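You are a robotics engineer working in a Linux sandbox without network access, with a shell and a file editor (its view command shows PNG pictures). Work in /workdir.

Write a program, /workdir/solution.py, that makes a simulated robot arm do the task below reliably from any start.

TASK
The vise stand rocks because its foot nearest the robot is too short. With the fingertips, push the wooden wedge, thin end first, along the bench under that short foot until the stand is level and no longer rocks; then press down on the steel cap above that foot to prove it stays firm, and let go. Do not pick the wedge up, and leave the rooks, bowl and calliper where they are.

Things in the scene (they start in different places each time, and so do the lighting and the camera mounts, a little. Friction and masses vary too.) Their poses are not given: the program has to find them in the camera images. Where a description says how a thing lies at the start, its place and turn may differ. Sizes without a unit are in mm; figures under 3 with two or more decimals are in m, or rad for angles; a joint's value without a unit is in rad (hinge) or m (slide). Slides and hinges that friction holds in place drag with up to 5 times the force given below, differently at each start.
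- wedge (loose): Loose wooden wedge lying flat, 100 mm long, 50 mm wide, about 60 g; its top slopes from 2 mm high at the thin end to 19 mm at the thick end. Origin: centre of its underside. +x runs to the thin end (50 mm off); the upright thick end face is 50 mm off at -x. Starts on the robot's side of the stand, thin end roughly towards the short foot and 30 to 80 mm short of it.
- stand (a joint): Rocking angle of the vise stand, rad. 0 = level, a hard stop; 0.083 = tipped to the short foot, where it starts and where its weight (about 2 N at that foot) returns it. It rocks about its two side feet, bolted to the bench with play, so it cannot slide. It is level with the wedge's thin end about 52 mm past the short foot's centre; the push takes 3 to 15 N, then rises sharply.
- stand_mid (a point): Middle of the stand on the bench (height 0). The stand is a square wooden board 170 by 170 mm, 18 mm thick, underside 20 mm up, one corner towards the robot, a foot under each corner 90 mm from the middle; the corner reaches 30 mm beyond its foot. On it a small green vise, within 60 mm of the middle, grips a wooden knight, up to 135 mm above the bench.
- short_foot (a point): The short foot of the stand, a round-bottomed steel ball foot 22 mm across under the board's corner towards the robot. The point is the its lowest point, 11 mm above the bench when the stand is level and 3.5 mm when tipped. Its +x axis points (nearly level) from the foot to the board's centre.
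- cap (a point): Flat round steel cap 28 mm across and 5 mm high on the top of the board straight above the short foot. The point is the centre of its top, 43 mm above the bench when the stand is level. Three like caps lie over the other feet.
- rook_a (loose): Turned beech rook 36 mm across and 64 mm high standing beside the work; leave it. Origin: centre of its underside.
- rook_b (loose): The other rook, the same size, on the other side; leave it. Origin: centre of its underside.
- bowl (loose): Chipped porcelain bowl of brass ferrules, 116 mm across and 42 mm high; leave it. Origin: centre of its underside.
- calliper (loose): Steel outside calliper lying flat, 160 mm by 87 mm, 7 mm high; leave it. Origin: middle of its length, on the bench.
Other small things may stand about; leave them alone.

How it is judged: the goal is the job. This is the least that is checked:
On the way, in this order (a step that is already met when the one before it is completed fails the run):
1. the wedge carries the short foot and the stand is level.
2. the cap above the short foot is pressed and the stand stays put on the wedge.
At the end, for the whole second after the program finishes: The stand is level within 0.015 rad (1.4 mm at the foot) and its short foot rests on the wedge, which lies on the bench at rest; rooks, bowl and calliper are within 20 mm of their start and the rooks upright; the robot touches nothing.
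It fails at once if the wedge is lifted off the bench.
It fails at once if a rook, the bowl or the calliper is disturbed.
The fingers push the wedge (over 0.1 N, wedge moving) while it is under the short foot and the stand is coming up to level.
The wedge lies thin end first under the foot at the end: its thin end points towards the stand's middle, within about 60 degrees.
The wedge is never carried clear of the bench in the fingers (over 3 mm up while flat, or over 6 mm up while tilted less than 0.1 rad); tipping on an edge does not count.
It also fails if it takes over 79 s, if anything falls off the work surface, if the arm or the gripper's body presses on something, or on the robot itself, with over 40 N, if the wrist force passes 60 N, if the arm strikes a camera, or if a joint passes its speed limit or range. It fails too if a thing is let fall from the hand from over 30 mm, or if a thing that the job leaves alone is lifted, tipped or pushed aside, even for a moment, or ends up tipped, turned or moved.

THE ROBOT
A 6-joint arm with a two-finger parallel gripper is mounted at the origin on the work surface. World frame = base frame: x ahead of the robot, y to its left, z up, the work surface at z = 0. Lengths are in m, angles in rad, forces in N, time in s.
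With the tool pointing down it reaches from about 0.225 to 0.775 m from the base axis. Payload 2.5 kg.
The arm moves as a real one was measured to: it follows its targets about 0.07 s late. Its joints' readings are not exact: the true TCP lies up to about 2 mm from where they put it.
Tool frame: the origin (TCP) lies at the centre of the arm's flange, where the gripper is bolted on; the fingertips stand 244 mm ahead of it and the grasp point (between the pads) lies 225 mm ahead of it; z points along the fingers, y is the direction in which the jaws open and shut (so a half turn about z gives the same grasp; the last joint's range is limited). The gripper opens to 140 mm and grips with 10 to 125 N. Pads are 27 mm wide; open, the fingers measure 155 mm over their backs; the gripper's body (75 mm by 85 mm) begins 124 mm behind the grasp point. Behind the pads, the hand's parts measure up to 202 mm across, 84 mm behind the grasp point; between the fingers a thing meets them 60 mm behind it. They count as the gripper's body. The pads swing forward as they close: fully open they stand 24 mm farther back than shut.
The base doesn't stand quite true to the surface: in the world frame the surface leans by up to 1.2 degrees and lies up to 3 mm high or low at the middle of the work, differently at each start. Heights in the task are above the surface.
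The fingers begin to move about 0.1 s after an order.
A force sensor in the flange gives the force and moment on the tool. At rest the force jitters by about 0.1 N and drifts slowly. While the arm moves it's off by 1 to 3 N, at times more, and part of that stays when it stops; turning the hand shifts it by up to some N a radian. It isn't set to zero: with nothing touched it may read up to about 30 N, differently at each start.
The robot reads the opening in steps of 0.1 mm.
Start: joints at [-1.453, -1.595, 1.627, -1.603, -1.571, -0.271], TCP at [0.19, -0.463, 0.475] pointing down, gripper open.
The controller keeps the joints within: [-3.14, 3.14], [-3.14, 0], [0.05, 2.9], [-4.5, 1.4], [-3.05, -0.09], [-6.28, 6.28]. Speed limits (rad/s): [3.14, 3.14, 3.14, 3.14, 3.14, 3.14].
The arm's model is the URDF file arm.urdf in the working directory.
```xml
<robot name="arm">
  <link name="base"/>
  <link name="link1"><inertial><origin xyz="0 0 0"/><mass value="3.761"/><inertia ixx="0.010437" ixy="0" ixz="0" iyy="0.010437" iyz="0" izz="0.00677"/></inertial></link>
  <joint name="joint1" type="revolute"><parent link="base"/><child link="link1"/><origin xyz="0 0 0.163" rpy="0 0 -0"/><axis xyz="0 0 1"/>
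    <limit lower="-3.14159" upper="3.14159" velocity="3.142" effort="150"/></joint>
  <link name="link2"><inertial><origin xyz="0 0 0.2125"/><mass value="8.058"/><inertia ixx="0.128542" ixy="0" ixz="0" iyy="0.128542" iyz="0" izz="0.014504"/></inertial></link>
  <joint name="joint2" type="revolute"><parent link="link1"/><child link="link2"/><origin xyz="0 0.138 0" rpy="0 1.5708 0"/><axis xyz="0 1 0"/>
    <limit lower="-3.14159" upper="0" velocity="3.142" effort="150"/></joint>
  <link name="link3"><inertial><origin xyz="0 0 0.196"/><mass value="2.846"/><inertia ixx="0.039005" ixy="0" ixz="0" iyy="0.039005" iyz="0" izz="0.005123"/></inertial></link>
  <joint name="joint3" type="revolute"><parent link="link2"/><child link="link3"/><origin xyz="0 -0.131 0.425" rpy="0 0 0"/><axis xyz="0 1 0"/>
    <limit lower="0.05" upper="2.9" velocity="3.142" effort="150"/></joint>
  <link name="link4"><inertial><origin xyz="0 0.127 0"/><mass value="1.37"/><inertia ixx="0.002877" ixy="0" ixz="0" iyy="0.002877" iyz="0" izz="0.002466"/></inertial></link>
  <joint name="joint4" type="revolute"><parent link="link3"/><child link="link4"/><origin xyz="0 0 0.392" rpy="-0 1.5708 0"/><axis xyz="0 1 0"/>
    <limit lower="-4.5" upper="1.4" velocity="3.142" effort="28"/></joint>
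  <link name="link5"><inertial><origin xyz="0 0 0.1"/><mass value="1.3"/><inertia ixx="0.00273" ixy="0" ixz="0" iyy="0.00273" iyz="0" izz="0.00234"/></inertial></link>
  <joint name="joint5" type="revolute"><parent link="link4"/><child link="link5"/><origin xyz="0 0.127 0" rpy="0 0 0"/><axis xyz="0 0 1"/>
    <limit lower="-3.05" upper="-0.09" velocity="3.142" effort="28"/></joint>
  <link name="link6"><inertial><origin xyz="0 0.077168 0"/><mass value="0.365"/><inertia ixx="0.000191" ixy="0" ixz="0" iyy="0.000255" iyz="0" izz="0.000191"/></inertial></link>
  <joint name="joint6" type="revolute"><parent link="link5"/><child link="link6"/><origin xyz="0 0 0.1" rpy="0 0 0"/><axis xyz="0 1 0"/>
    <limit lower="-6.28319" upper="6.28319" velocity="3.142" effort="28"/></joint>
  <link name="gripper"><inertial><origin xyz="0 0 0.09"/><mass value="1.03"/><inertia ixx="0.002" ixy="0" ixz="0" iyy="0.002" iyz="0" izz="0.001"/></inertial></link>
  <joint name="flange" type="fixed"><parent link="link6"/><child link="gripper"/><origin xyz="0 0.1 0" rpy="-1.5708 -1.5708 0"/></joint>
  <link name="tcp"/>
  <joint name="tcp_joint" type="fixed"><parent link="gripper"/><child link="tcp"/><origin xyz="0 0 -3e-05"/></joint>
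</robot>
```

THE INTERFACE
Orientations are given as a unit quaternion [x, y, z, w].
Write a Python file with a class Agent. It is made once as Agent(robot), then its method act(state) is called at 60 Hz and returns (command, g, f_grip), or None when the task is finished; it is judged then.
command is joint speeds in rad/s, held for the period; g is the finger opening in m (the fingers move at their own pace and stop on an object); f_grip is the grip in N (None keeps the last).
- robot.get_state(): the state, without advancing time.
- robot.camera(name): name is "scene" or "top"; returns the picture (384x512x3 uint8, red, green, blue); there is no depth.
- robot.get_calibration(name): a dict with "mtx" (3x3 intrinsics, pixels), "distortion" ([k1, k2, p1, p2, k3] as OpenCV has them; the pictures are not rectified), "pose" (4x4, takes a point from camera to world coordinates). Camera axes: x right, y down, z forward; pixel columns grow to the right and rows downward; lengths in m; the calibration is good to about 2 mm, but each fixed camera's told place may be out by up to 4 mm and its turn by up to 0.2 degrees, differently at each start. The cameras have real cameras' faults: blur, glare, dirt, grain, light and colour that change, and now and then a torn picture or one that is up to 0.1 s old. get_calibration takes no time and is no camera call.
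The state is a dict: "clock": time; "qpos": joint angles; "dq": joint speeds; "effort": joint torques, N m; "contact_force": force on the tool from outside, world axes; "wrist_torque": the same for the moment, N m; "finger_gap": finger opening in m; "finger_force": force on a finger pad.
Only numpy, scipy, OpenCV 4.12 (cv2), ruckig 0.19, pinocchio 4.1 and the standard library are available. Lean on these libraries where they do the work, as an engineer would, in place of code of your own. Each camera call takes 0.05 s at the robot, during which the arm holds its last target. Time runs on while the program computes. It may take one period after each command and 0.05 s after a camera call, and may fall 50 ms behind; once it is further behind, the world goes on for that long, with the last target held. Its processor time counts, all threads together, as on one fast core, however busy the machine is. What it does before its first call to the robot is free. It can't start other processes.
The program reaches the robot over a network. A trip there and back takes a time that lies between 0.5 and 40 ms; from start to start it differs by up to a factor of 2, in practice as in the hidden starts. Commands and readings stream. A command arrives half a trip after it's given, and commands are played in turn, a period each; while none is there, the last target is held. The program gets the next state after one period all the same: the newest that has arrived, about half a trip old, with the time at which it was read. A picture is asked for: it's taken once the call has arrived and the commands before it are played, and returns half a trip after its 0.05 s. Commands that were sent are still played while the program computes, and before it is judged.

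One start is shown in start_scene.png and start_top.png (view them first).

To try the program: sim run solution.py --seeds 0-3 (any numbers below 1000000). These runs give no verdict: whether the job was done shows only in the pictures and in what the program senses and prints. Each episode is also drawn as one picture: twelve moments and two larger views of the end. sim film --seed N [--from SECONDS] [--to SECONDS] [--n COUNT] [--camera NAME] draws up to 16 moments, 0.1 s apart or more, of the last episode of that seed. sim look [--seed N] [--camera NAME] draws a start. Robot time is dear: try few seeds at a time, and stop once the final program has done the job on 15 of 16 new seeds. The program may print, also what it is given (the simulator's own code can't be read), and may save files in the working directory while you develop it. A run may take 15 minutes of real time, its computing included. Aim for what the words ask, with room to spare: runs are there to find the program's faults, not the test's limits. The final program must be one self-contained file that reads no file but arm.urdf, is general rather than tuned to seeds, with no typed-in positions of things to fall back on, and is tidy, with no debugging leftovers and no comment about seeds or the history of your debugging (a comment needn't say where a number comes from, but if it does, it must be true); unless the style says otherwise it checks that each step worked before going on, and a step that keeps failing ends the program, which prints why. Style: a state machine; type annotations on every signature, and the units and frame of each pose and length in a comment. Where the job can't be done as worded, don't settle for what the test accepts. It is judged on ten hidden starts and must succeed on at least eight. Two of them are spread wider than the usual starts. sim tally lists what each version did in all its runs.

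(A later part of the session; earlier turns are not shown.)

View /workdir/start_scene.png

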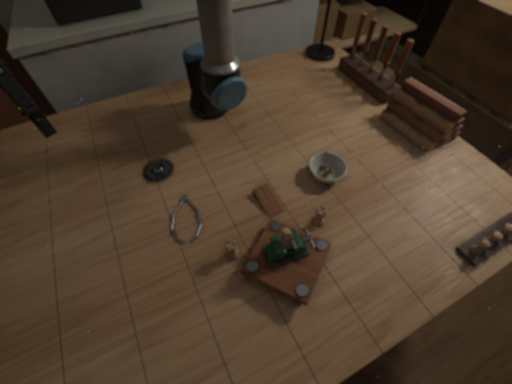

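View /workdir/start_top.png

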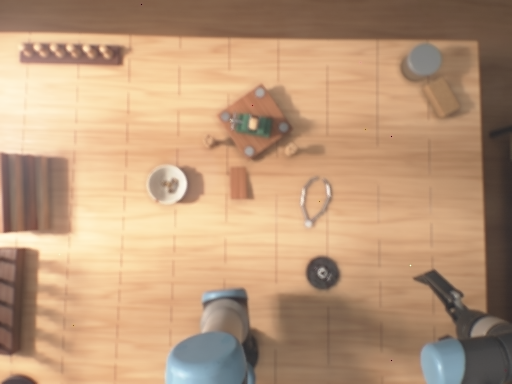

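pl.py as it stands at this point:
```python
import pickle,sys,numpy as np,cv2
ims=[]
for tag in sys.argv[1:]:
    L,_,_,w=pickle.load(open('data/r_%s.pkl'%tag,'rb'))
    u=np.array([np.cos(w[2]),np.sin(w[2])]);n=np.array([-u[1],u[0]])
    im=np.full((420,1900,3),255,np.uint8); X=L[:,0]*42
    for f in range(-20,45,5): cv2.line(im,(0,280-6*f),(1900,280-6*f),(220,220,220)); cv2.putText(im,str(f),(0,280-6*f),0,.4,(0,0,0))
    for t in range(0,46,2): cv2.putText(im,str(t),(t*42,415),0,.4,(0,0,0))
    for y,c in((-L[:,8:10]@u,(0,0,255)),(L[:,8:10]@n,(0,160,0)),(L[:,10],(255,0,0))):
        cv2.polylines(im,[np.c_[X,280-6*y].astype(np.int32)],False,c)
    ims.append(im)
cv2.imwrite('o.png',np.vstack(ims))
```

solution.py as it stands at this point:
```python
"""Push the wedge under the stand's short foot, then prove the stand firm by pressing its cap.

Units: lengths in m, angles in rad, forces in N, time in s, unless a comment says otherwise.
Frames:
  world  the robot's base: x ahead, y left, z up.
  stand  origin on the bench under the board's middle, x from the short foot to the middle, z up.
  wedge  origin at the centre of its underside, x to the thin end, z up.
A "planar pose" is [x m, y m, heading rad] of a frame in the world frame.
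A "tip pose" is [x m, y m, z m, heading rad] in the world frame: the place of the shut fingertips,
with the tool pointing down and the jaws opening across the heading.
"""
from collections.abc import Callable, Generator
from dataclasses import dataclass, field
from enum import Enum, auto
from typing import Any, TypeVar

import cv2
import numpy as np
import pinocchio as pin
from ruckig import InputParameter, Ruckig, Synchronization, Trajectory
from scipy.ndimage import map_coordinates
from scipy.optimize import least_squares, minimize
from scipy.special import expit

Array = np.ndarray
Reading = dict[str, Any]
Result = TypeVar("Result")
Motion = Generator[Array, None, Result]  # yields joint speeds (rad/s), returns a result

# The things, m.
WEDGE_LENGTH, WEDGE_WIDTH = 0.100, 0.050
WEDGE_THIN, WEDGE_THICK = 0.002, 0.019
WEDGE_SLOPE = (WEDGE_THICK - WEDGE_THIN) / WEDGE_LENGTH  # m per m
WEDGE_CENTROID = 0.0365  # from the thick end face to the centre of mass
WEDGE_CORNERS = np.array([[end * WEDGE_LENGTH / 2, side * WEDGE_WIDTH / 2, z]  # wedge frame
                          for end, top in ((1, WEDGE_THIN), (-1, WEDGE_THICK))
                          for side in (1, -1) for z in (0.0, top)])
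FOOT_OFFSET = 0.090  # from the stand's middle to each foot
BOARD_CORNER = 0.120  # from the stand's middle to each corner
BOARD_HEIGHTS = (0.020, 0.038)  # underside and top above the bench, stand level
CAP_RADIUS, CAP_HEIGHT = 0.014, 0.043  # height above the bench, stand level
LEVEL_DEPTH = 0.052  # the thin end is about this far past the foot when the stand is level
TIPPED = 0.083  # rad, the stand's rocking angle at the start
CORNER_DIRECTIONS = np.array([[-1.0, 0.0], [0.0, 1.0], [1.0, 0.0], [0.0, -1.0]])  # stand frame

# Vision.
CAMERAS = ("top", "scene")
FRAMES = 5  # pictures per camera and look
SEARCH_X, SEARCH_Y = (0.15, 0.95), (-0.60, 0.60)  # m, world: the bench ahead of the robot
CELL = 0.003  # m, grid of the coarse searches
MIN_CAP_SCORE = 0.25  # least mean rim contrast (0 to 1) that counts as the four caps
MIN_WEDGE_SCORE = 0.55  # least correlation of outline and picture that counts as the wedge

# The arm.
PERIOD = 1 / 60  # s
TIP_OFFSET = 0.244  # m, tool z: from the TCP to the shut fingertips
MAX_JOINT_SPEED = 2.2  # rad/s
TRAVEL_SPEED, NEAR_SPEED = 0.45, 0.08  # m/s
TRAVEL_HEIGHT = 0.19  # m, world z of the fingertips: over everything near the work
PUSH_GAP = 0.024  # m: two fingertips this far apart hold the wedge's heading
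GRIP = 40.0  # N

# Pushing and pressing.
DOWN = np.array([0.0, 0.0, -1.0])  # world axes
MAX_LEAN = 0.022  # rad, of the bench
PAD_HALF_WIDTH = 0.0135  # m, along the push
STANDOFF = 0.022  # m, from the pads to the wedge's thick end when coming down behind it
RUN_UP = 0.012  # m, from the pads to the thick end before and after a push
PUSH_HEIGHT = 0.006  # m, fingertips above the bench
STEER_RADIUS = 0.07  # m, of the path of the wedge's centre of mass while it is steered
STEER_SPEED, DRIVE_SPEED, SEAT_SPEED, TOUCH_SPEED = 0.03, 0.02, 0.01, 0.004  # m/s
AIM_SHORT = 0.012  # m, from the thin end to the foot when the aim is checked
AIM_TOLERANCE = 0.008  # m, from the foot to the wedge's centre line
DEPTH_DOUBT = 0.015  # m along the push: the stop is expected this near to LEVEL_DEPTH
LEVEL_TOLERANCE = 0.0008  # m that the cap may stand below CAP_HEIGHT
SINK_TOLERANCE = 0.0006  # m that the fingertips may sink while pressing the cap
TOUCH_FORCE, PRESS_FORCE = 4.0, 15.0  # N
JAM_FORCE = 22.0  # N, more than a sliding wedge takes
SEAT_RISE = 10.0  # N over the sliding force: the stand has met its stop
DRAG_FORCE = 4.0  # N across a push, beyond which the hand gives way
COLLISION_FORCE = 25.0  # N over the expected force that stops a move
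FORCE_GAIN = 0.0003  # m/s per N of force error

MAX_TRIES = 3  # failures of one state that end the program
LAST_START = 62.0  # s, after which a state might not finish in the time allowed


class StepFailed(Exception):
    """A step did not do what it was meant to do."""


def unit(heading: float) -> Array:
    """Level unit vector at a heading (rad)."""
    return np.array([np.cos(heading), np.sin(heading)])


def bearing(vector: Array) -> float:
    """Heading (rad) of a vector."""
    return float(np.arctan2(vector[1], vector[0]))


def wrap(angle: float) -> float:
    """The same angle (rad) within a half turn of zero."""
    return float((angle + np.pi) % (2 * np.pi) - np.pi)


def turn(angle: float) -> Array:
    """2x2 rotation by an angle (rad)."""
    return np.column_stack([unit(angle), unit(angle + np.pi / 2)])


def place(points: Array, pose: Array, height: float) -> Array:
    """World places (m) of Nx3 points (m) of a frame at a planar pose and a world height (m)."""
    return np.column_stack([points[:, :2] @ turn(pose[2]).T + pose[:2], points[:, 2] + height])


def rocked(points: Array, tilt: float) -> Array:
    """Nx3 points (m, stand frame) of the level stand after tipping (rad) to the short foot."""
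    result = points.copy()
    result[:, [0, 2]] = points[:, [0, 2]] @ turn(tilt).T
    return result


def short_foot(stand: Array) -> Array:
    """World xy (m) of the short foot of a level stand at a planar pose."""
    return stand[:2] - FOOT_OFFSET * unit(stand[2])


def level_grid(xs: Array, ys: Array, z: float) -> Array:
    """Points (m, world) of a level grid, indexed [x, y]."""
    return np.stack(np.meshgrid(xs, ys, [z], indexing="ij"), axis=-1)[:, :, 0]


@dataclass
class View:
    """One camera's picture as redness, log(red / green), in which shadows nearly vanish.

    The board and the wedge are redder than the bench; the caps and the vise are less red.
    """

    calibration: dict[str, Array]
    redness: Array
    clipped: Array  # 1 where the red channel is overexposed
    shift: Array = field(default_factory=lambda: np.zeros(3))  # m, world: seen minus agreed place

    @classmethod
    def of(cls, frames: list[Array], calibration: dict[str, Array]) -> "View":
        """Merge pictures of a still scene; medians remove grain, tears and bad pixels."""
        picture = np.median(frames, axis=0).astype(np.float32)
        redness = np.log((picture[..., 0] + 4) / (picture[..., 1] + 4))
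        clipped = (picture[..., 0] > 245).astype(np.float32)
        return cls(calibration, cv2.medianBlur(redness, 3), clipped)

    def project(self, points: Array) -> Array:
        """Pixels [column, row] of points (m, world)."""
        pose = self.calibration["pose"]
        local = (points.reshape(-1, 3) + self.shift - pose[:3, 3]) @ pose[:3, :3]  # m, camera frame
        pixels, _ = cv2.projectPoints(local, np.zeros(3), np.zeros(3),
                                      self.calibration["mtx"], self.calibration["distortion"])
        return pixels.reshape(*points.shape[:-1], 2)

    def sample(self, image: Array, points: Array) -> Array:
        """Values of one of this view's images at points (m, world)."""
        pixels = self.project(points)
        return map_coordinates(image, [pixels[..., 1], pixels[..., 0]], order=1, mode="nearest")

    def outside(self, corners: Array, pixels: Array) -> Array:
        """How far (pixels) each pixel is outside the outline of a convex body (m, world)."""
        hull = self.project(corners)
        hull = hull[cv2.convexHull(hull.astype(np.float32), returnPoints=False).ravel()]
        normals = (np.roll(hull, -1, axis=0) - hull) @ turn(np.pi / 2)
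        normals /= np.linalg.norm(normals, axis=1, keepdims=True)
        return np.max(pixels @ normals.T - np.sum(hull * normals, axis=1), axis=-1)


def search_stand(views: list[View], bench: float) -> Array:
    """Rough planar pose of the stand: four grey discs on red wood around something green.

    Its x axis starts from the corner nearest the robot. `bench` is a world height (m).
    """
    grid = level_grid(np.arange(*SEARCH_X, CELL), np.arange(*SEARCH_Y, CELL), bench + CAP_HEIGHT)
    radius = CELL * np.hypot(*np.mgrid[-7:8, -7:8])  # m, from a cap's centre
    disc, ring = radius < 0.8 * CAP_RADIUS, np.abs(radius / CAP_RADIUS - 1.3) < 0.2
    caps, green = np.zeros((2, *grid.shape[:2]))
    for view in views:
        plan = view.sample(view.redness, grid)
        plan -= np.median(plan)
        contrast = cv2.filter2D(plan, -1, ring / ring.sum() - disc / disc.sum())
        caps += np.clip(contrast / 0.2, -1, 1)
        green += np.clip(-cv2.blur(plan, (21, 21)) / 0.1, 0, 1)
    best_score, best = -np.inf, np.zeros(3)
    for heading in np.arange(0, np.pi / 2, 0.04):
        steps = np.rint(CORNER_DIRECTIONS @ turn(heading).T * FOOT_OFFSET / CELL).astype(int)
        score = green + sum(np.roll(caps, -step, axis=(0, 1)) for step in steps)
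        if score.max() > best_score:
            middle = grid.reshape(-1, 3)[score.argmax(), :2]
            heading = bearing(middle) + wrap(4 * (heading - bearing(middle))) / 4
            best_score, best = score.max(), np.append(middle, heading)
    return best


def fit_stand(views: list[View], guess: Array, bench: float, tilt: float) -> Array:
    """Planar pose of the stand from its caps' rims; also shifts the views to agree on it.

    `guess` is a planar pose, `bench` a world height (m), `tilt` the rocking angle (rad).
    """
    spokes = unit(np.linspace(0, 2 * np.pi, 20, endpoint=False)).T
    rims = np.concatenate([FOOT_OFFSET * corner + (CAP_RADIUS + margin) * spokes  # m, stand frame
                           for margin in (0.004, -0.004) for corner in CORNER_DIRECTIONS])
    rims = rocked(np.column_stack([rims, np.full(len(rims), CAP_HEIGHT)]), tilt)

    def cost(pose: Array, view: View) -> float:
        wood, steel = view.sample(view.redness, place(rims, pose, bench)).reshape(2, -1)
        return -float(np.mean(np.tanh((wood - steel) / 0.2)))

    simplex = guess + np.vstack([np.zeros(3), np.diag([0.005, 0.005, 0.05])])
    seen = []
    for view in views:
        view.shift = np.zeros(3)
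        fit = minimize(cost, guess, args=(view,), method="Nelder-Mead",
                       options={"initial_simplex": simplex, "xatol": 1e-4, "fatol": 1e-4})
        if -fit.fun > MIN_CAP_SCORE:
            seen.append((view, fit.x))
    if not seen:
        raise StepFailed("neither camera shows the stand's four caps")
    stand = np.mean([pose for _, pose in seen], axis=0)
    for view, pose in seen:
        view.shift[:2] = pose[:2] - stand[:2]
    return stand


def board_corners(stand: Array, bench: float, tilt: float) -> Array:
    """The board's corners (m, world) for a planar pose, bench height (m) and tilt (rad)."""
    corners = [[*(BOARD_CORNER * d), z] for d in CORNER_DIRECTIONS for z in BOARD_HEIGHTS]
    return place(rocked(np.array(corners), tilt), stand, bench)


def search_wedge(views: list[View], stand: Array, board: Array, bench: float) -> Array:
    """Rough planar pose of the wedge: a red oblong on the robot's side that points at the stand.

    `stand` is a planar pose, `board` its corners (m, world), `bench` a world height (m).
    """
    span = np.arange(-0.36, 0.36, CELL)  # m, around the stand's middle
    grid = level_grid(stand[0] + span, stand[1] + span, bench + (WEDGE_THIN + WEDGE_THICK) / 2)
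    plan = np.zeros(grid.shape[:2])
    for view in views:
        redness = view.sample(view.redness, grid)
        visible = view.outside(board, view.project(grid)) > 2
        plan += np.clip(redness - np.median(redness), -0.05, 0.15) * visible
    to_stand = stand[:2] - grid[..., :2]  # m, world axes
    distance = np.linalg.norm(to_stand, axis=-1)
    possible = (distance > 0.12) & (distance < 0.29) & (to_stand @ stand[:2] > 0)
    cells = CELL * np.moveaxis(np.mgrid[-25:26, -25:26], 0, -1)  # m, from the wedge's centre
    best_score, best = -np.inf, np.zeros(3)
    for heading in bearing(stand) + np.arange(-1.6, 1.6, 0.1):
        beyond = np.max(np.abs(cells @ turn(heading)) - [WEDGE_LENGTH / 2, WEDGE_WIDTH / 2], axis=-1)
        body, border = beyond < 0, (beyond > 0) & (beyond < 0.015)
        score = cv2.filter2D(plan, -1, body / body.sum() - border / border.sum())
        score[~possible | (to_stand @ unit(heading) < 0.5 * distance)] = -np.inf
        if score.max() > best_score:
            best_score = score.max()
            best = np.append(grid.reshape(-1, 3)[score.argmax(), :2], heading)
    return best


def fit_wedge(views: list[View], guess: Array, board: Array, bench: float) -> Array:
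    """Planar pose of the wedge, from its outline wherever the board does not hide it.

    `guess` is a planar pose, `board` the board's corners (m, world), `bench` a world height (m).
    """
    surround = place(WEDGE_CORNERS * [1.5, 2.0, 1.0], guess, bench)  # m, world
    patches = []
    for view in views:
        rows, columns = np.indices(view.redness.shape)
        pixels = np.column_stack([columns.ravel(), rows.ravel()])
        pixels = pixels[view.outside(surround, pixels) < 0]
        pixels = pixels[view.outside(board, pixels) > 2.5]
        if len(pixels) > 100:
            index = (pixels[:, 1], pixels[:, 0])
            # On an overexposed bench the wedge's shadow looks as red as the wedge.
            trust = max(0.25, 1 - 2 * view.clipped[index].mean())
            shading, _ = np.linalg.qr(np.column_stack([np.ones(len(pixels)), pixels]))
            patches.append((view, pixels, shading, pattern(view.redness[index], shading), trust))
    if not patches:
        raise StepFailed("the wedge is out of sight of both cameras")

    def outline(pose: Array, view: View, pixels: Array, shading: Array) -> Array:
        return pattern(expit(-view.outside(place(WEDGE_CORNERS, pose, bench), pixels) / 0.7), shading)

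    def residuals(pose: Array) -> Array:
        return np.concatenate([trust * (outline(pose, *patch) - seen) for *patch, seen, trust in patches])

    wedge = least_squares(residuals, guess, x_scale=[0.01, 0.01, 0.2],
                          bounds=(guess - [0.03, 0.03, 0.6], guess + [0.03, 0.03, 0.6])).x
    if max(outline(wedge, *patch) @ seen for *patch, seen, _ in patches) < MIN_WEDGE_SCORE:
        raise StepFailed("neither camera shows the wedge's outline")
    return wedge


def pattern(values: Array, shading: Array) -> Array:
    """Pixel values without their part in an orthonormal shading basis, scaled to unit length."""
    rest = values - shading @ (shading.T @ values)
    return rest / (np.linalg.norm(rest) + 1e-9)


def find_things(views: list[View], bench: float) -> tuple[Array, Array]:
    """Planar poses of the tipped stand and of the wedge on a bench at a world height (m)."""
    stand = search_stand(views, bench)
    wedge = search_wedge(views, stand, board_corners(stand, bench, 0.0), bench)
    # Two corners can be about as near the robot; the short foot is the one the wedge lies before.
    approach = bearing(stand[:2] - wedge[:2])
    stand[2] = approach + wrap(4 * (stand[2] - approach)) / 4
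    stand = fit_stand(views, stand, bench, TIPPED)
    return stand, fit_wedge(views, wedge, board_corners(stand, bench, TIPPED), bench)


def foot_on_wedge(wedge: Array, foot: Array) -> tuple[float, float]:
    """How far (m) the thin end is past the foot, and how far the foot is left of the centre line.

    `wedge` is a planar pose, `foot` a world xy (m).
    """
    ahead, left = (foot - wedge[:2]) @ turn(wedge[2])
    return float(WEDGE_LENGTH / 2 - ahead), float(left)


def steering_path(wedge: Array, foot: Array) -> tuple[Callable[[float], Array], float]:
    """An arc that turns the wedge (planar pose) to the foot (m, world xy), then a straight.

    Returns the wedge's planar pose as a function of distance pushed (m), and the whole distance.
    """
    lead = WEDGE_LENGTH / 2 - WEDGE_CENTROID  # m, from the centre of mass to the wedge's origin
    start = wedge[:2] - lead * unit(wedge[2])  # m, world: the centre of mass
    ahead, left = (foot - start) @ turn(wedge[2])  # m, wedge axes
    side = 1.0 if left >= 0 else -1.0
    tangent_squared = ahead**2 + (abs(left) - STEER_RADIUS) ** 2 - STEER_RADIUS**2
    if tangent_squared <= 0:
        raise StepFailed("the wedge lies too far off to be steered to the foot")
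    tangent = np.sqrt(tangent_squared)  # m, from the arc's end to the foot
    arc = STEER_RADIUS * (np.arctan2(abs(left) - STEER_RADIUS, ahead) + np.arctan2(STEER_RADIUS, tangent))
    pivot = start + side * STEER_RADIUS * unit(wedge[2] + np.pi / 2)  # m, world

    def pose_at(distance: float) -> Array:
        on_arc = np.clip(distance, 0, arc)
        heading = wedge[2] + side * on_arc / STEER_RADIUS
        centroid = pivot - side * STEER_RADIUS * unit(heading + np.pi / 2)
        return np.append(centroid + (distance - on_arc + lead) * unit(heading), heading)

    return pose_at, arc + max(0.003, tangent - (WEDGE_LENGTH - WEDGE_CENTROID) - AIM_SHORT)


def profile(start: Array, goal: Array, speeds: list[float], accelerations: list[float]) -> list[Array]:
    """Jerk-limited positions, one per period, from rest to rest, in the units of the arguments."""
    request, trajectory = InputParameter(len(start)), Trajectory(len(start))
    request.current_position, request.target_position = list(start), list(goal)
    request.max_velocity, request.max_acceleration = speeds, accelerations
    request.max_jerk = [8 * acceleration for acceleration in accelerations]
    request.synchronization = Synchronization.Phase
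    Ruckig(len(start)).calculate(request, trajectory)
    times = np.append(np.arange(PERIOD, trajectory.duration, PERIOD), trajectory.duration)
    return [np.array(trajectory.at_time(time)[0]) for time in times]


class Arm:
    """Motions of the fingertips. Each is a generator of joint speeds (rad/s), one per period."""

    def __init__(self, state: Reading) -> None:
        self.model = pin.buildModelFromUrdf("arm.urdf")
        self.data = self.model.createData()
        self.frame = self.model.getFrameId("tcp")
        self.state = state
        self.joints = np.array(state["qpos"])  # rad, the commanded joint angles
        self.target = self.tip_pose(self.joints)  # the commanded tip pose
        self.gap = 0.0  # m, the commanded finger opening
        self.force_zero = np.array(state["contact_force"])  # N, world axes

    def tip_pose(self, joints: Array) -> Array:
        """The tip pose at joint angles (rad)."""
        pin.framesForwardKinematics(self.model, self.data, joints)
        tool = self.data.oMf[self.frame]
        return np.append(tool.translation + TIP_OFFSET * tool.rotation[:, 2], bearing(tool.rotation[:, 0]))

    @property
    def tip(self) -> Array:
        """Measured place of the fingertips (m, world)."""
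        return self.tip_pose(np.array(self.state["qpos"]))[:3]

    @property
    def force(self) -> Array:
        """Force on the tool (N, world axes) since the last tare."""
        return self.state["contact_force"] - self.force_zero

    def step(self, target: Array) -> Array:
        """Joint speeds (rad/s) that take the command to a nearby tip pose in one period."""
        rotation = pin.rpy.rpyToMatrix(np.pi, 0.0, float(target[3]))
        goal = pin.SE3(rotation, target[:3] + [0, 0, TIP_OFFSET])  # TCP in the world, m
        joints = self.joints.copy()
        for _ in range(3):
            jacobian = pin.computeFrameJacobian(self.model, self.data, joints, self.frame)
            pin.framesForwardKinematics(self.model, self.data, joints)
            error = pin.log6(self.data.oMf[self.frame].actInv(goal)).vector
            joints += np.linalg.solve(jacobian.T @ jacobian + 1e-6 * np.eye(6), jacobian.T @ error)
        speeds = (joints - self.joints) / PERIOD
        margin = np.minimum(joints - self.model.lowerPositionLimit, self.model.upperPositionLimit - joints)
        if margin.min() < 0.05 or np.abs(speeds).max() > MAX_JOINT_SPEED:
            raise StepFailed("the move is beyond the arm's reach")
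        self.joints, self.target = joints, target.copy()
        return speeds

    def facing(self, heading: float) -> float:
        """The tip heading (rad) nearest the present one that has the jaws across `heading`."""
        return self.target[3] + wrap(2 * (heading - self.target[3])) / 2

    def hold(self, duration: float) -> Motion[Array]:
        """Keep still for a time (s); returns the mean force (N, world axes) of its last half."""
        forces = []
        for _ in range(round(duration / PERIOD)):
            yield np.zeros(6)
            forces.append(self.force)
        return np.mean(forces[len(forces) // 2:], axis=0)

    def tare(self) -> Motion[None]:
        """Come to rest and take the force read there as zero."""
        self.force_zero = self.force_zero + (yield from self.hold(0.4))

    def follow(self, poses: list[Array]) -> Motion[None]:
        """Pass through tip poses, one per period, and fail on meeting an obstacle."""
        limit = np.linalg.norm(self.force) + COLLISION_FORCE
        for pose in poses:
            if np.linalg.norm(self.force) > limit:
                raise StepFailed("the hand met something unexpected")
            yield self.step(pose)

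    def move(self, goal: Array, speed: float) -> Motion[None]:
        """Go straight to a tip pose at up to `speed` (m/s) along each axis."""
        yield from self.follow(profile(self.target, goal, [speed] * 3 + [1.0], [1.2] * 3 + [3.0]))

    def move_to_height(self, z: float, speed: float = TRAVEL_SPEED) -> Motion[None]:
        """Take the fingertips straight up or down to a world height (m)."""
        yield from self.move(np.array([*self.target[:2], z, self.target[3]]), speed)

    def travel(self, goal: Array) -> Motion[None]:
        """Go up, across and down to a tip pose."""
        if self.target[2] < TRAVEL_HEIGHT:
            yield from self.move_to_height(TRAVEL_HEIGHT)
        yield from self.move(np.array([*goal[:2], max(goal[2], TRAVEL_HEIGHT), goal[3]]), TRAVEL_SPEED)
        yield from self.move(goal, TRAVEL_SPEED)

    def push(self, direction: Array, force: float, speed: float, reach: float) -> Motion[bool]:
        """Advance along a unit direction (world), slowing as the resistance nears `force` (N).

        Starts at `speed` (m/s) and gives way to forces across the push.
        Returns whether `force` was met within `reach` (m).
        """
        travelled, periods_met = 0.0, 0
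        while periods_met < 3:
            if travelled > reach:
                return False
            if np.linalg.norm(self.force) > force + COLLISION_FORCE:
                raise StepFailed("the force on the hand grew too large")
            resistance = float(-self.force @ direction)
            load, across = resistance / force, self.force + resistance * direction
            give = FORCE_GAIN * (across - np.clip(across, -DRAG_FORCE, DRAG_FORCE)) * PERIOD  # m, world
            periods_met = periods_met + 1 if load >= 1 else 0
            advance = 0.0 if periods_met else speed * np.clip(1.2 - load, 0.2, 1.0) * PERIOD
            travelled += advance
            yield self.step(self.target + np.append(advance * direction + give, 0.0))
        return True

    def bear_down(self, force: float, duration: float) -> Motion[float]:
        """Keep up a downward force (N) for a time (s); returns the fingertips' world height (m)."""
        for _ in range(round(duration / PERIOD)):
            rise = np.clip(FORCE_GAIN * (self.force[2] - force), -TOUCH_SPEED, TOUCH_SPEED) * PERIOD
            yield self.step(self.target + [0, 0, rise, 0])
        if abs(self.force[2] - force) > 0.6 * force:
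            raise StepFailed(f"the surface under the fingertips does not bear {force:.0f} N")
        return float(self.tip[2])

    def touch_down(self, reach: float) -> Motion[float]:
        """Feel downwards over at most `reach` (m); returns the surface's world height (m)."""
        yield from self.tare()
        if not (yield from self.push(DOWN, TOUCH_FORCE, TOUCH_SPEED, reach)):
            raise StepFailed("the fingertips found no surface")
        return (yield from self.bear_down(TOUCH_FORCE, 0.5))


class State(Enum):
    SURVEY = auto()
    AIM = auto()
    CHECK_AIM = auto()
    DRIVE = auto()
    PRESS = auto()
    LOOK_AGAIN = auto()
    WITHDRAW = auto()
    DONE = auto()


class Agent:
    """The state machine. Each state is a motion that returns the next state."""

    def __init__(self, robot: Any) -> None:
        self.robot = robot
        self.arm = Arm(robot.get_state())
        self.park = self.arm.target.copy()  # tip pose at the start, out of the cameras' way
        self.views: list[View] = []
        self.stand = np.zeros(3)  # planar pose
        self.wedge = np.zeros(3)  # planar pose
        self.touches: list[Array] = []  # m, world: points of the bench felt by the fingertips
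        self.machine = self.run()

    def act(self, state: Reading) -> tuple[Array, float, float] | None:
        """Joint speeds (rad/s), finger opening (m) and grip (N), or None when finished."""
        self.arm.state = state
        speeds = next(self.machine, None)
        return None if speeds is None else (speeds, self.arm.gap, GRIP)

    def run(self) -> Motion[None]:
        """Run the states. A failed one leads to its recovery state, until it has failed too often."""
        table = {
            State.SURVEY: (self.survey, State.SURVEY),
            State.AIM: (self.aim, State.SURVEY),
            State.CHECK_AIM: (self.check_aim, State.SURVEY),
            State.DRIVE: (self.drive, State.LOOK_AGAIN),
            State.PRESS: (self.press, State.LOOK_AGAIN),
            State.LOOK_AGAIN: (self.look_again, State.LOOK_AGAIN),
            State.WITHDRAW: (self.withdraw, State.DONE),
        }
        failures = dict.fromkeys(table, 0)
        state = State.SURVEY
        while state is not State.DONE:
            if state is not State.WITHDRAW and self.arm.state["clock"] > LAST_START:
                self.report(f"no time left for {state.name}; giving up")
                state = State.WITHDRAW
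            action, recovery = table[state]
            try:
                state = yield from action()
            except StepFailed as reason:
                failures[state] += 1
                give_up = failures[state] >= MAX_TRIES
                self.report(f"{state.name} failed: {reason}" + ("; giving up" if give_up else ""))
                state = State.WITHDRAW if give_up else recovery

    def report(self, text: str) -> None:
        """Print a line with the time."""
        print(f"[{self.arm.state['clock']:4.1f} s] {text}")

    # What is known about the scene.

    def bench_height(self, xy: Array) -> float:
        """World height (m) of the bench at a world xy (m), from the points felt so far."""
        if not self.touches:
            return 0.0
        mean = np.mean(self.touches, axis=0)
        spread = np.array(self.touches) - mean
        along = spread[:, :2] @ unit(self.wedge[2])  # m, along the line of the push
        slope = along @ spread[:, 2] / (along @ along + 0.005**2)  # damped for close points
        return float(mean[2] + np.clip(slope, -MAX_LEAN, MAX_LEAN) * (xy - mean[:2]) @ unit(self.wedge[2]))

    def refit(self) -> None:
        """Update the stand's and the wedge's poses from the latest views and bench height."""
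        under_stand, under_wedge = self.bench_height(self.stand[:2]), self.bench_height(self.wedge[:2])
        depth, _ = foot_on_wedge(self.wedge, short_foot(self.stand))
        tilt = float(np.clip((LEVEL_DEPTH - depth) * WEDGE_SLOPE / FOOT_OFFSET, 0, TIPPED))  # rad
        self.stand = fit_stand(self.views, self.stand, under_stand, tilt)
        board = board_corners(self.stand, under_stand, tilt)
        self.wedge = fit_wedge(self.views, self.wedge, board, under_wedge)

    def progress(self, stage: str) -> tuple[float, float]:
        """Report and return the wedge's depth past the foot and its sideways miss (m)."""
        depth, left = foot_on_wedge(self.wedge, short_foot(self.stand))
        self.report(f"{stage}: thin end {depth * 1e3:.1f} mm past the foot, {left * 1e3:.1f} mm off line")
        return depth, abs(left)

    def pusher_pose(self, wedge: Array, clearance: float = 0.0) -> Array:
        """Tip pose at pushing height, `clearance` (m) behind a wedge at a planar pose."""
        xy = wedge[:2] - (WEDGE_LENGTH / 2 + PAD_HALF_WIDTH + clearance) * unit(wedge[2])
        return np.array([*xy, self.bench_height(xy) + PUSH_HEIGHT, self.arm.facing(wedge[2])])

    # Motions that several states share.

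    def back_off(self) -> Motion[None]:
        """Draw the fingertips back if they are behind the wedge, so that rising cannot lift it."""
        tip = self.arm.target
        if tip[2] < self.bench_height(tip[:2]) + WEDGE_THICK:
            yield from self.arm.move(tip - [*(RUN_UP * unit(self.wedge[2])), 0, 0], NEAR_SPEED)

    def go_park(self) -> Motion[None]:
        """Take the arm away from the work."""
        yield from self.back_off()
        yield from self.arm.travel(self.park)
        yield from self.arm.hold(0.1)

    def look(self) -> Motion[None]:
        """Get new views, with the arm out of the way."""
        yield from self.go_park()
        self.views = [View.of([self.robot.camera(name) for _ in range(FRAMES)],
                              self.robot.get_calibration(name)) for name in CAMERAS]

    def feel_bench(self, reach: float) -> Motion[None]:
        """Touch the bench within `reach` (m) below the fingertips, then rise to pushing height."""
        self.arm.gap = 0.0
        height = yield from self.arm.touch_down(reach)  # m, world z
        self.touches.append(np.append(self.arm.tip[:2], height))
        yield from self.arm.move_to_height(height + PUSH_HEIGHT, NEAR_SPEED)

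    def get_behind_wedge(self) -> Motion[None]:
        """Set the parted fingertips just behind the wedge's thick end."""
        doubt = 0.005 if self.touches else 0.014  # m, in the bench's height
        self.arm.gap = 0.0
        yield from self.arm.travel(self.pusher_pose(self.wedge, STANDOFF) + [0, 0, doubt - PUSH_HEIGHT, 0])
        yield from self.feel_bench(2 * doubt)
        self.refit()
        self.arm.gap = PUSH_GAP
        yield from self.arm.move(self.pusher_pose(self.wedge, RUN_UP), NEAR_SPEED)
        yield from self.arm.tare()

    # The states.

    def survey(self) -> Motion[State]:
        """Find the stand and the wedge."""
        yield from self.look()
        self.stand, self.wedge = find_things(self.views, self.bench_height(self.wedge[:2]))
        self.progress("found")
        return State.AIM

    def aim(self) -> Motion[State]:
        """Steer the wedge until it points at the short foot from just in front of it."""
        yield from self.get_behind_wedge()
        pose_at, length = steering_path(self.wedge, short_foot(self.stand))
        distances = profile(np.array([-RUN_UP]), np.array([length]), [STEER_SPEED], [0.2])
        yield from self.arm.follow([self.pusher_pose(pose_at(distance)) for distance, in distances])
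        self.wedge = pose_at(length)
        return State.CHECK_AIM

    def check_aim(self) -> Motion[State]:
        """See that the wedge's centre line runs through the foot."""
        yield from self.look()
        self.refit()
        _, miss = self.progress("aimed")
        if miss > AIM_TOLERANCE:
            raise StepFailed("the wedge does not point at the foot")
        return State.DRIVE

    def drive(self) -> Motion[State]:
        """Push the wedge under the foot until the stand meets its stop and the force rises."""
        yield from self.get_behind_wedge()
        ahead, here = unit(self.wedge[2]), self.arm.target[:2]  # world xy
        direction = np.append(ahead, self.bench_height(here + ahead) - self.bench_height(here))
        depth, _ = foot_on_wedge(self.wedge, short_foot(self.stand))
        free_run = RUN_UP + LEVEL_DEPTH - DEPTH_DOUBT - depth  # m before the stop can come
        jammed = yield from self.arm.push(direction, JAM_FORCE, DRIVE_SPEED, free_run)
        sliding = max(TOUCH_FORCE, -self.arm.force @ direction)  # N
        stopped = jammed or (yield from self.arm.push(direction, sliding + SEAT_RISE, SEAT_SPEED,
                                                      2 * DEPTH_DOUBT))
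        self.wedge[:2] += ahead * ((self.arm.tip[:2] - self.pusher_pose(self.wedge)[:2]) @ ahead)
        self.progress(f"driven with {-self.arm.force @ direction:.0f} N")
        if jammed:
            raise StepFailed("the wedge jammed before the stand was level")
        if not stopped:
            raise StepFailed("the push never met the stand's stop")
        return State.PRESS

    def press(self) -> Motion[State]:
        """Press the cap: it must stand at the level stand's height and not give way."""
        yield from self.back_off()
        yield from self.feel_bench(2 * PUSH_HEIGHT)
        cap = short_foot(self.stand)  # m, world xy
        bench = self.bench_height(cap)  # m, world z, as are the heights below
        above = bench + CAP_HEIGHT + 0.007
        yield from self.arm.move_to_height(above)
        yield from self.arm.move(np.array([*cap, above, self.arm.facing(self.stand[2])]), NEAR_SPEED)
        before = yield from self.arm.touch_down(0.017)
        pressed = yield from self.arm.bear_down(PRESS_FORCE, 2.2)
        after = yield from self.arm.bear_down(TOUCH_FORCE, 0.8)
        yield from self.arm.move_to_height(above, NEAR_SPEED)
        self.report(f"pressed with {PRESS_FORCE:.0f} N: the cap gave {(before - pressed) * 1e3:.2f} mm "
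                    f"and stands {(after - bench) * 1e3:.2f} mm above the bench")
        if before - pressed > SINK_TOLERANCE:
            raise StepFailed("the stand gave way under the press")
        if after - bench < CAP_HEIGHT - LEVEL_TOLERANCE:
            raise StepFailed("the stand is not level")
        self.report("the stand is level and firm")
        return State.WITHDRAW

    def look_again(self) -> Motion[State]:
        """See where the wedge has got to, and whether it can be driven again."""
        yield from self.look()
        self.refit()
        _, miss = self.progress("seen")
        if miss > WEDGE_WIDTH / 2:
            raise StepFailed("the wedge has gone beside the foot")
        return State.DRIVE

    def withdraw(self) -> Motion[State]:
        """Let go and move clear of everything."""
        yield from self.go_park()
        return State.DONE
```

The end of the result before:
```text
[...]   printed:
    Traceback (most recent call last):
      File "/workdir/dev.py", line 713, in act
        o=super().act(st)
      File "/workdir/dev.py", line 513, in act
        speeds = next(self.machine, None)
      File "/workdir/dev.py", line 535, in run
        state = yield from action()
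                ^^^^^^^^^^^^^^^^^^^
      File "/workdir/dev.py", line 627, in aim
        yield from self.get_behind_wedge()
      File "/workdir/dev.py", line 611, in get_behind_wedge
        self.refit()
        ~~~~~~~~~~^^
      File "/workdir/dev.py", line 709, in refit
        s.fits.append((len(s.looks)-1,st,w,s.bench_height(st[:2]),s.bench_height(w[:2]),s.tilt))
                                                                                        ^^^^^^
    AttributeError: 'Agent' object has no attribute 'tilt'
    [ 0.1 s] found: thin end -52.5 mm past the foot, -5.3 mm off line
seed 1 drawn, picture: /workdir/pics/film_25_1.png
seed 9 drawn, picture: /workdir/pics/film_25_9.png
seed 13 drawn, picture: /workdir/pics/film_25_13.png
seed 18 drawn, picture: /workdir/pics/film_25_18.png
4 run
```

```bash
cd /workdir; python - <<'E'
s=open('solution.py').read()
a=s.index("    def travel(");b=s.index("    def push(")
s=s[:a]+'''    def swing(self, goal: Array) -> Motion[None]:
        """Go to a tip pose around the base axis; a straight line could pass too near it."""
        start, end = (np.array([np.hypot(*pose[:2]), pose[2], bearing(pose), pose[3] - bearing(pose)])
                      for pose in (self.target, goal))  # radius m, height m, bearing rad, twist rad
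        path = profile(start, end, [0.3, 0.3, 1.2, 1.2], [1.2, 1.2, 3.0, 3.0])
        yield from self.follow([np.array([*(radius * unit(angle)), z, angle + twist])
                                for radius, z, angle, twist in path])

    def travel(self, goal: Array) -> Motion[None]:
        """Go up, across and down to a tip pose."""
        if self.target[2] < TRAVEL_HEIGHT:
            yield from self.move_to_height(TRAVEL_HEIGHT)
        yield from self.swing(np.array([*goal[:2], max(goal[2], TRAVEL_HEIGHT), goal[3]]))
        yield from self.move(goal, TRAVEL_SPEED)

'''+s[b:]
s=s.replace("NEAR_SPEED = 0.45, 0.08","NEAR_SPEED = 0.3, 0.08").replace("[0.3, 0.3, 1.2, 1.2]","[TRAVEL_SPEED] * 2 + [1.2] * 2").replace("[1.2, 1.2, 3.0, 3.0]","[1.2] * 2 + [3.0] * 2")
open('solution.py','w').write(s)
E
sed -i 's/,s.tilt))/))/' devtail.py
cat > tk.py <<'E'
from solution import *
worst=0
for r in (.27,.4,.55,.74):
  for b in (-.8,0,.8):
    for h in (-1,0,1):
        a=Arm({'qpos':[-1.453,-1.595,1.627,-1.603,-1.571,-.271],'contact_force':np.zeros(3)});p=a.target.copy()
        v=list(a.travel(np.array([*(r*unit(b)),0,a.facing(b+h)])));v+=list(a.travel(p))
        worst=max(worst,np.abs(v).max())
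print(worst,p,len(v)/60)
E
python tk.py && cat solution.py devtail.py > dev.py && sim run dev.py --seeds 1
```

```text
1.5481254163263536 [ 0.18959856 -0.46250579  0.23138191 -1.18199633] 6.683333333333334
seed 1: ran (47.07 s, 0.44 s of it while the program computed)
  peaks (forces smoothed over 0.04 s; joint_speed as a share of its limit): {'wrist_N': 16.57, 'joint_speed': 0.38}
  printed:
    [ 0.1 s] found: thin end -59.9 mm past the foot, -17.5 mm off line
       refit dw [ 0.9 -1.1  0.9] ds [ 0.4 -1.5 -0.2] shift [-4.9  6.2] rel deg 2
       refit dw [-1.4 -0.8 -0.3] ds [-0.1  0.   1.3] shift [-4.9  6.2] rel deg -7
    [16.6 s] aimed: thin end -13.6 mm past the foot, 0.0 mm off line
       refit dw [-0.6  0.6  3.4] ds [-0.4  1.8 -0.1] shift [-4.   5.2] rel deg -7
    [30.2 s] driven with 14 N: thin end 53.9 mm past the foot, 0.8 mm off line
    [41.1 s] pressed with 15 N: the cap gave 0.14 mm and stands 42.98 mm above the bench
    [41.1 s] the stand is level and firm
       refit dw [ -0.7  -0.5 -38.5] ds [-0.4 -0.1  0.9] shift [-3.9  5. ] rel deg -9
    [45.0 s] FINAL: thin end 53.5 mm past the foot, 0.8 mm off line
    tag 0.40809 touch [[362.9, 83.01, 2.61], [399.92, 112.73, 2.05], [470.68, 149.1, 1.03]]
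seed 1 drawn, picture: /workdir/pics/film_26_1.png
1 run
```

```bash
cd /workdir; sim run dev.py --seeds 7,9,13,17,18 | tee out.txt; python pl.py $(grep -o 'tag [0-9.]*' out.txt | cut -d' ' -f2)
```

View /workdir/o.png

```text
seed 7: ran (41.09 s, 0.5 s of it while the program computed)
  peaks (forces smoothed over 0.04 s; joint_speed as a share of its limit): {'wrist_N': 16.21, 'joint_speed': 0.39}
  printed:
    [ 0.1 s] found: thin end -41.1 mm past the foot, 8.7 mm off line
       refit dw [ 0.6 -0.6 -0.4] ds [ 0.2 -0.3 -0.2] shift [-0.7 -0.5] rel deg 7
       refit dw [  0.4  -3.1 -27.8] ds [-0.3 -0.   1.9] shift [-0.8 -0.5] rel deg 10
    [13.5 s] aimed: thin end -10.0 mm past the foot, 3.9 mm off line
       refit dw [-0.1  0.2 -0.7] ds [-0.   0.  -0.2] shift [-0.7 -0.6] rel deg 10
    [25.7 s] driven with 14 N: thin end 56.0 mm past the foot, 3.9 mm off line
    [36.5 s] pressed with 15 N: the cap gave 0.16 mm and stands 43.18 mm above the bench
    [36.5 s] the stand is level and firm
       refit dw [  -3.3   -5.6 -169.7] ds [0.1 0.1 1.4] shift [-0.8 -0.3] rel deg 0
    [39.0 s] FINAL: thin end 57.2 mm past the foot, 9.3 mm off line
    tag 0.37414 touch [[400.63, 56.14, 2.25], [425.65, 36.17, 2.2], [494.64, 0.35, 2.43]]
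seed 9: ran (40.53 s, 0.48 s of it while the program computed)
  peaks (forces smoothed over 0.04 s; joint_speed as a share of its limit): {'wrist_N': 16.8, 'joint_speed': 0.4}
  printed:
    [ 0.1 s] found: thin end -41.7 mm past the foot, 8.2 mm off line
       refit dw [ 0.3 -0.2  0.7] ds [0.1 0.1 0.1] shift [2.  0.4] rel deg -13
       refit dw [ -0.    1.  -11.9] ds [-0.1  0.1  0.5] shift [2.  0.5] rel deg -9
    [13.2 s] aimed: thin end -12.3 mm past the foot, -0.2 mm off line
       refit dw [-0.1  0.  -1.1] ds [-0.2 -0.1 -1. ] shift [2.3 0.3] rel deg -9
    [25.1 s] driven with 15 N: thin end 54.8 mm past the foot, -0.1 mm off line
    [36.1 s] pressed with 15 N: the cap gave 0.15 mm and stands 43.00 mm above the bench
    [36.1 s] the stand is level and firm
       refit dw [ -0.6  -1.1 -32.6] ds [-0.1 -0.   2.4] shift [2.4 0.3] rel deg -11
    [38.3 s] FINAL: thin end 54.7 mm past the foot, 0.7 mm off line
    tag 0.41242 touch [[427.29, -96.39, 1.29], [452.67, -111.97, 1.15], [524.32, -144.14, 0.61]]
seed 13: ran (40.93 s, 0.53 s of it while the program computed)
  peaks (forces smoothed over 0.04 s; joint_speed as a share of its limit): {'wrist_N': 16.05, 'joint_speed': 0.4}
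  printed:
    [ 0.1 s] found: thin end -34.8 mm past the foot, -22.2 mm off line
       refit dw [ 0.5 -0.3  0.2] ds [ 0.1 -0.3  0.3] shift [1.  1.9] rel deg 12
       refit dw [1.7 0.4 7.9] ds [-0.1  0.  -0.2] shift [1.  1.9] rel deg -2
    [13.3 s] aimed: thin end -10.2 mm past the foot, -0.9 mm off line
       refit dw [-0.2  0.1  0.2] ds [-0.1  0.3 -0.4] shift [1.4 1.7] rel deg -2
    [25.2 s] driven with 15 N: thin end 54.1 mm past the foot, -0.6 mm off line
    [36.3 s] pressed with 15 N: the cap gave 0.16 mm and stands 42.96 mm above the bench
    [36.3 s] the stand is level and firm
       refit dw [ 2.4  0.2 39.1] ds [-0.1  0.1  0.5] shift [1.6 1.3] rel deg 1
    [38.7 s] FINAL: thin end 56.6 mm past the foot, -0.6 mm off line
    tag 0.43544 touch [[446.16, -25.55, 1.51], [471.46, -7.23, 1.38], [547.25, -7.97, 0.67]]
seed 17: ran (42.33 s, 0.68 s of it while the program computed)
  peaks (forces smoothed over 0.04 s; joint_speed as a share of its limit): {'wrist_N': 16.66, 'joint_speed': 0.4}
  printed:
    [ 0.1 s] found: thin end -57.9 mm past the foot, -12.8 mm off line
       refit dw [ 0.5 -0.5  0.1] ds [-0.  -0.5  0.9] shift [-3.8  2.4] rel deg 9
       refit dw [ 0.8  1.2 23.4] ds [-0.   0.1 -0. ] shift [-3.6  2.3] rel deg 4
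    [14.2 s] aimed: thin end -11.1 mm past the foot, -2.6 mm off line
       refit dw [ 0.3 -0.2  0.2] ds [ 0.  -0.6  0.2] shift [-4.2  2.7] rel deg 4
    [26.5 s] driven with 15 N: thin end 56.8 mm past the foot, -3.0 mm off line
    [37.6 s] pressed with 15 N: the cap gave 0.16 mm and stands 42.95 mm above the bench
    [37.6 s] the stand is level and firm
       refit dw [ -1.5  -2.3 -65.5] ds [-0.  -0.3  1.3] shift [-4.4  2.9] rel deg -0
    [40.1 s] FINAL: thin end 55.2 mm past the foot, -1.5 mm off line
    tag 0.42083 touch [[419.29, 30.86, 2.18], [466.55, 36.04, 2.58], [546.15, 34.43, 3.1]]
seed 18: ran (42.01 s, 0.53 s of it while the program computed)
  peaks (forces smoothed over 0.04 s; joint_speed as a share of its limit): {'wrist_N': 16.25, 'joint_speed': 0.4}
  printed:
    [ 0.1 s] found: thin end -52.5 mm past the foot, -5.3 mm off line
       refit dw [ 0.4 -0.4  2.5] ds [-0.  -0.4  0.1] shift [-1.5  0.4] rel deg -0
       refit dw [ 2.4  1.1 56.5] ds [-0.1 -0.  -0.1] shift [-1.5  0.5] rel deg 0
    [14.4 s] aimed: thin end -9.4 mm past the foot, -4.6 mm off line
       refit dw [-0.  -0.2 -3.5] ds [ 0.1 -2.  -0.5] shift [-2.9  1.8] rel deg -0
    [26.2 s] driven with 15 N: thin end 53.8 mm past the foot, -6.1 mm off line
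    [37.3 s] pressed with 15 N: the cap gave 0.18 mm and stands 43.02 mm above the bench
    [37.3 s] the stand is level and firm
       refit dw [  2.2   3.3 -20.1] ds [-0.3  0.1 -2.2] shift [-2.9  2. ] rel deg -1
    [40.0 s] FINAL: thin end 56.1 mm past the foot, -9.2 mm off line
    tag 0.38688 touch [[400.59, 120.5, 1.2], [443.61, 118.08, 2.01], [518.58, 118.87, 3.42]]
seed 7 drawn, picture: /workdir/pics/film_31_7.png
seed 9 drawn, picture: /workdir/pics/film_31_9.png
seed 13 drawn, picture: /workdir/pics/film_31_13.png
seed 17 drawn, picture: /workdir/pics/film_31_17.png
seed 18 drawn, picture: /workdir/pics/film_31_18.png
5 run
```

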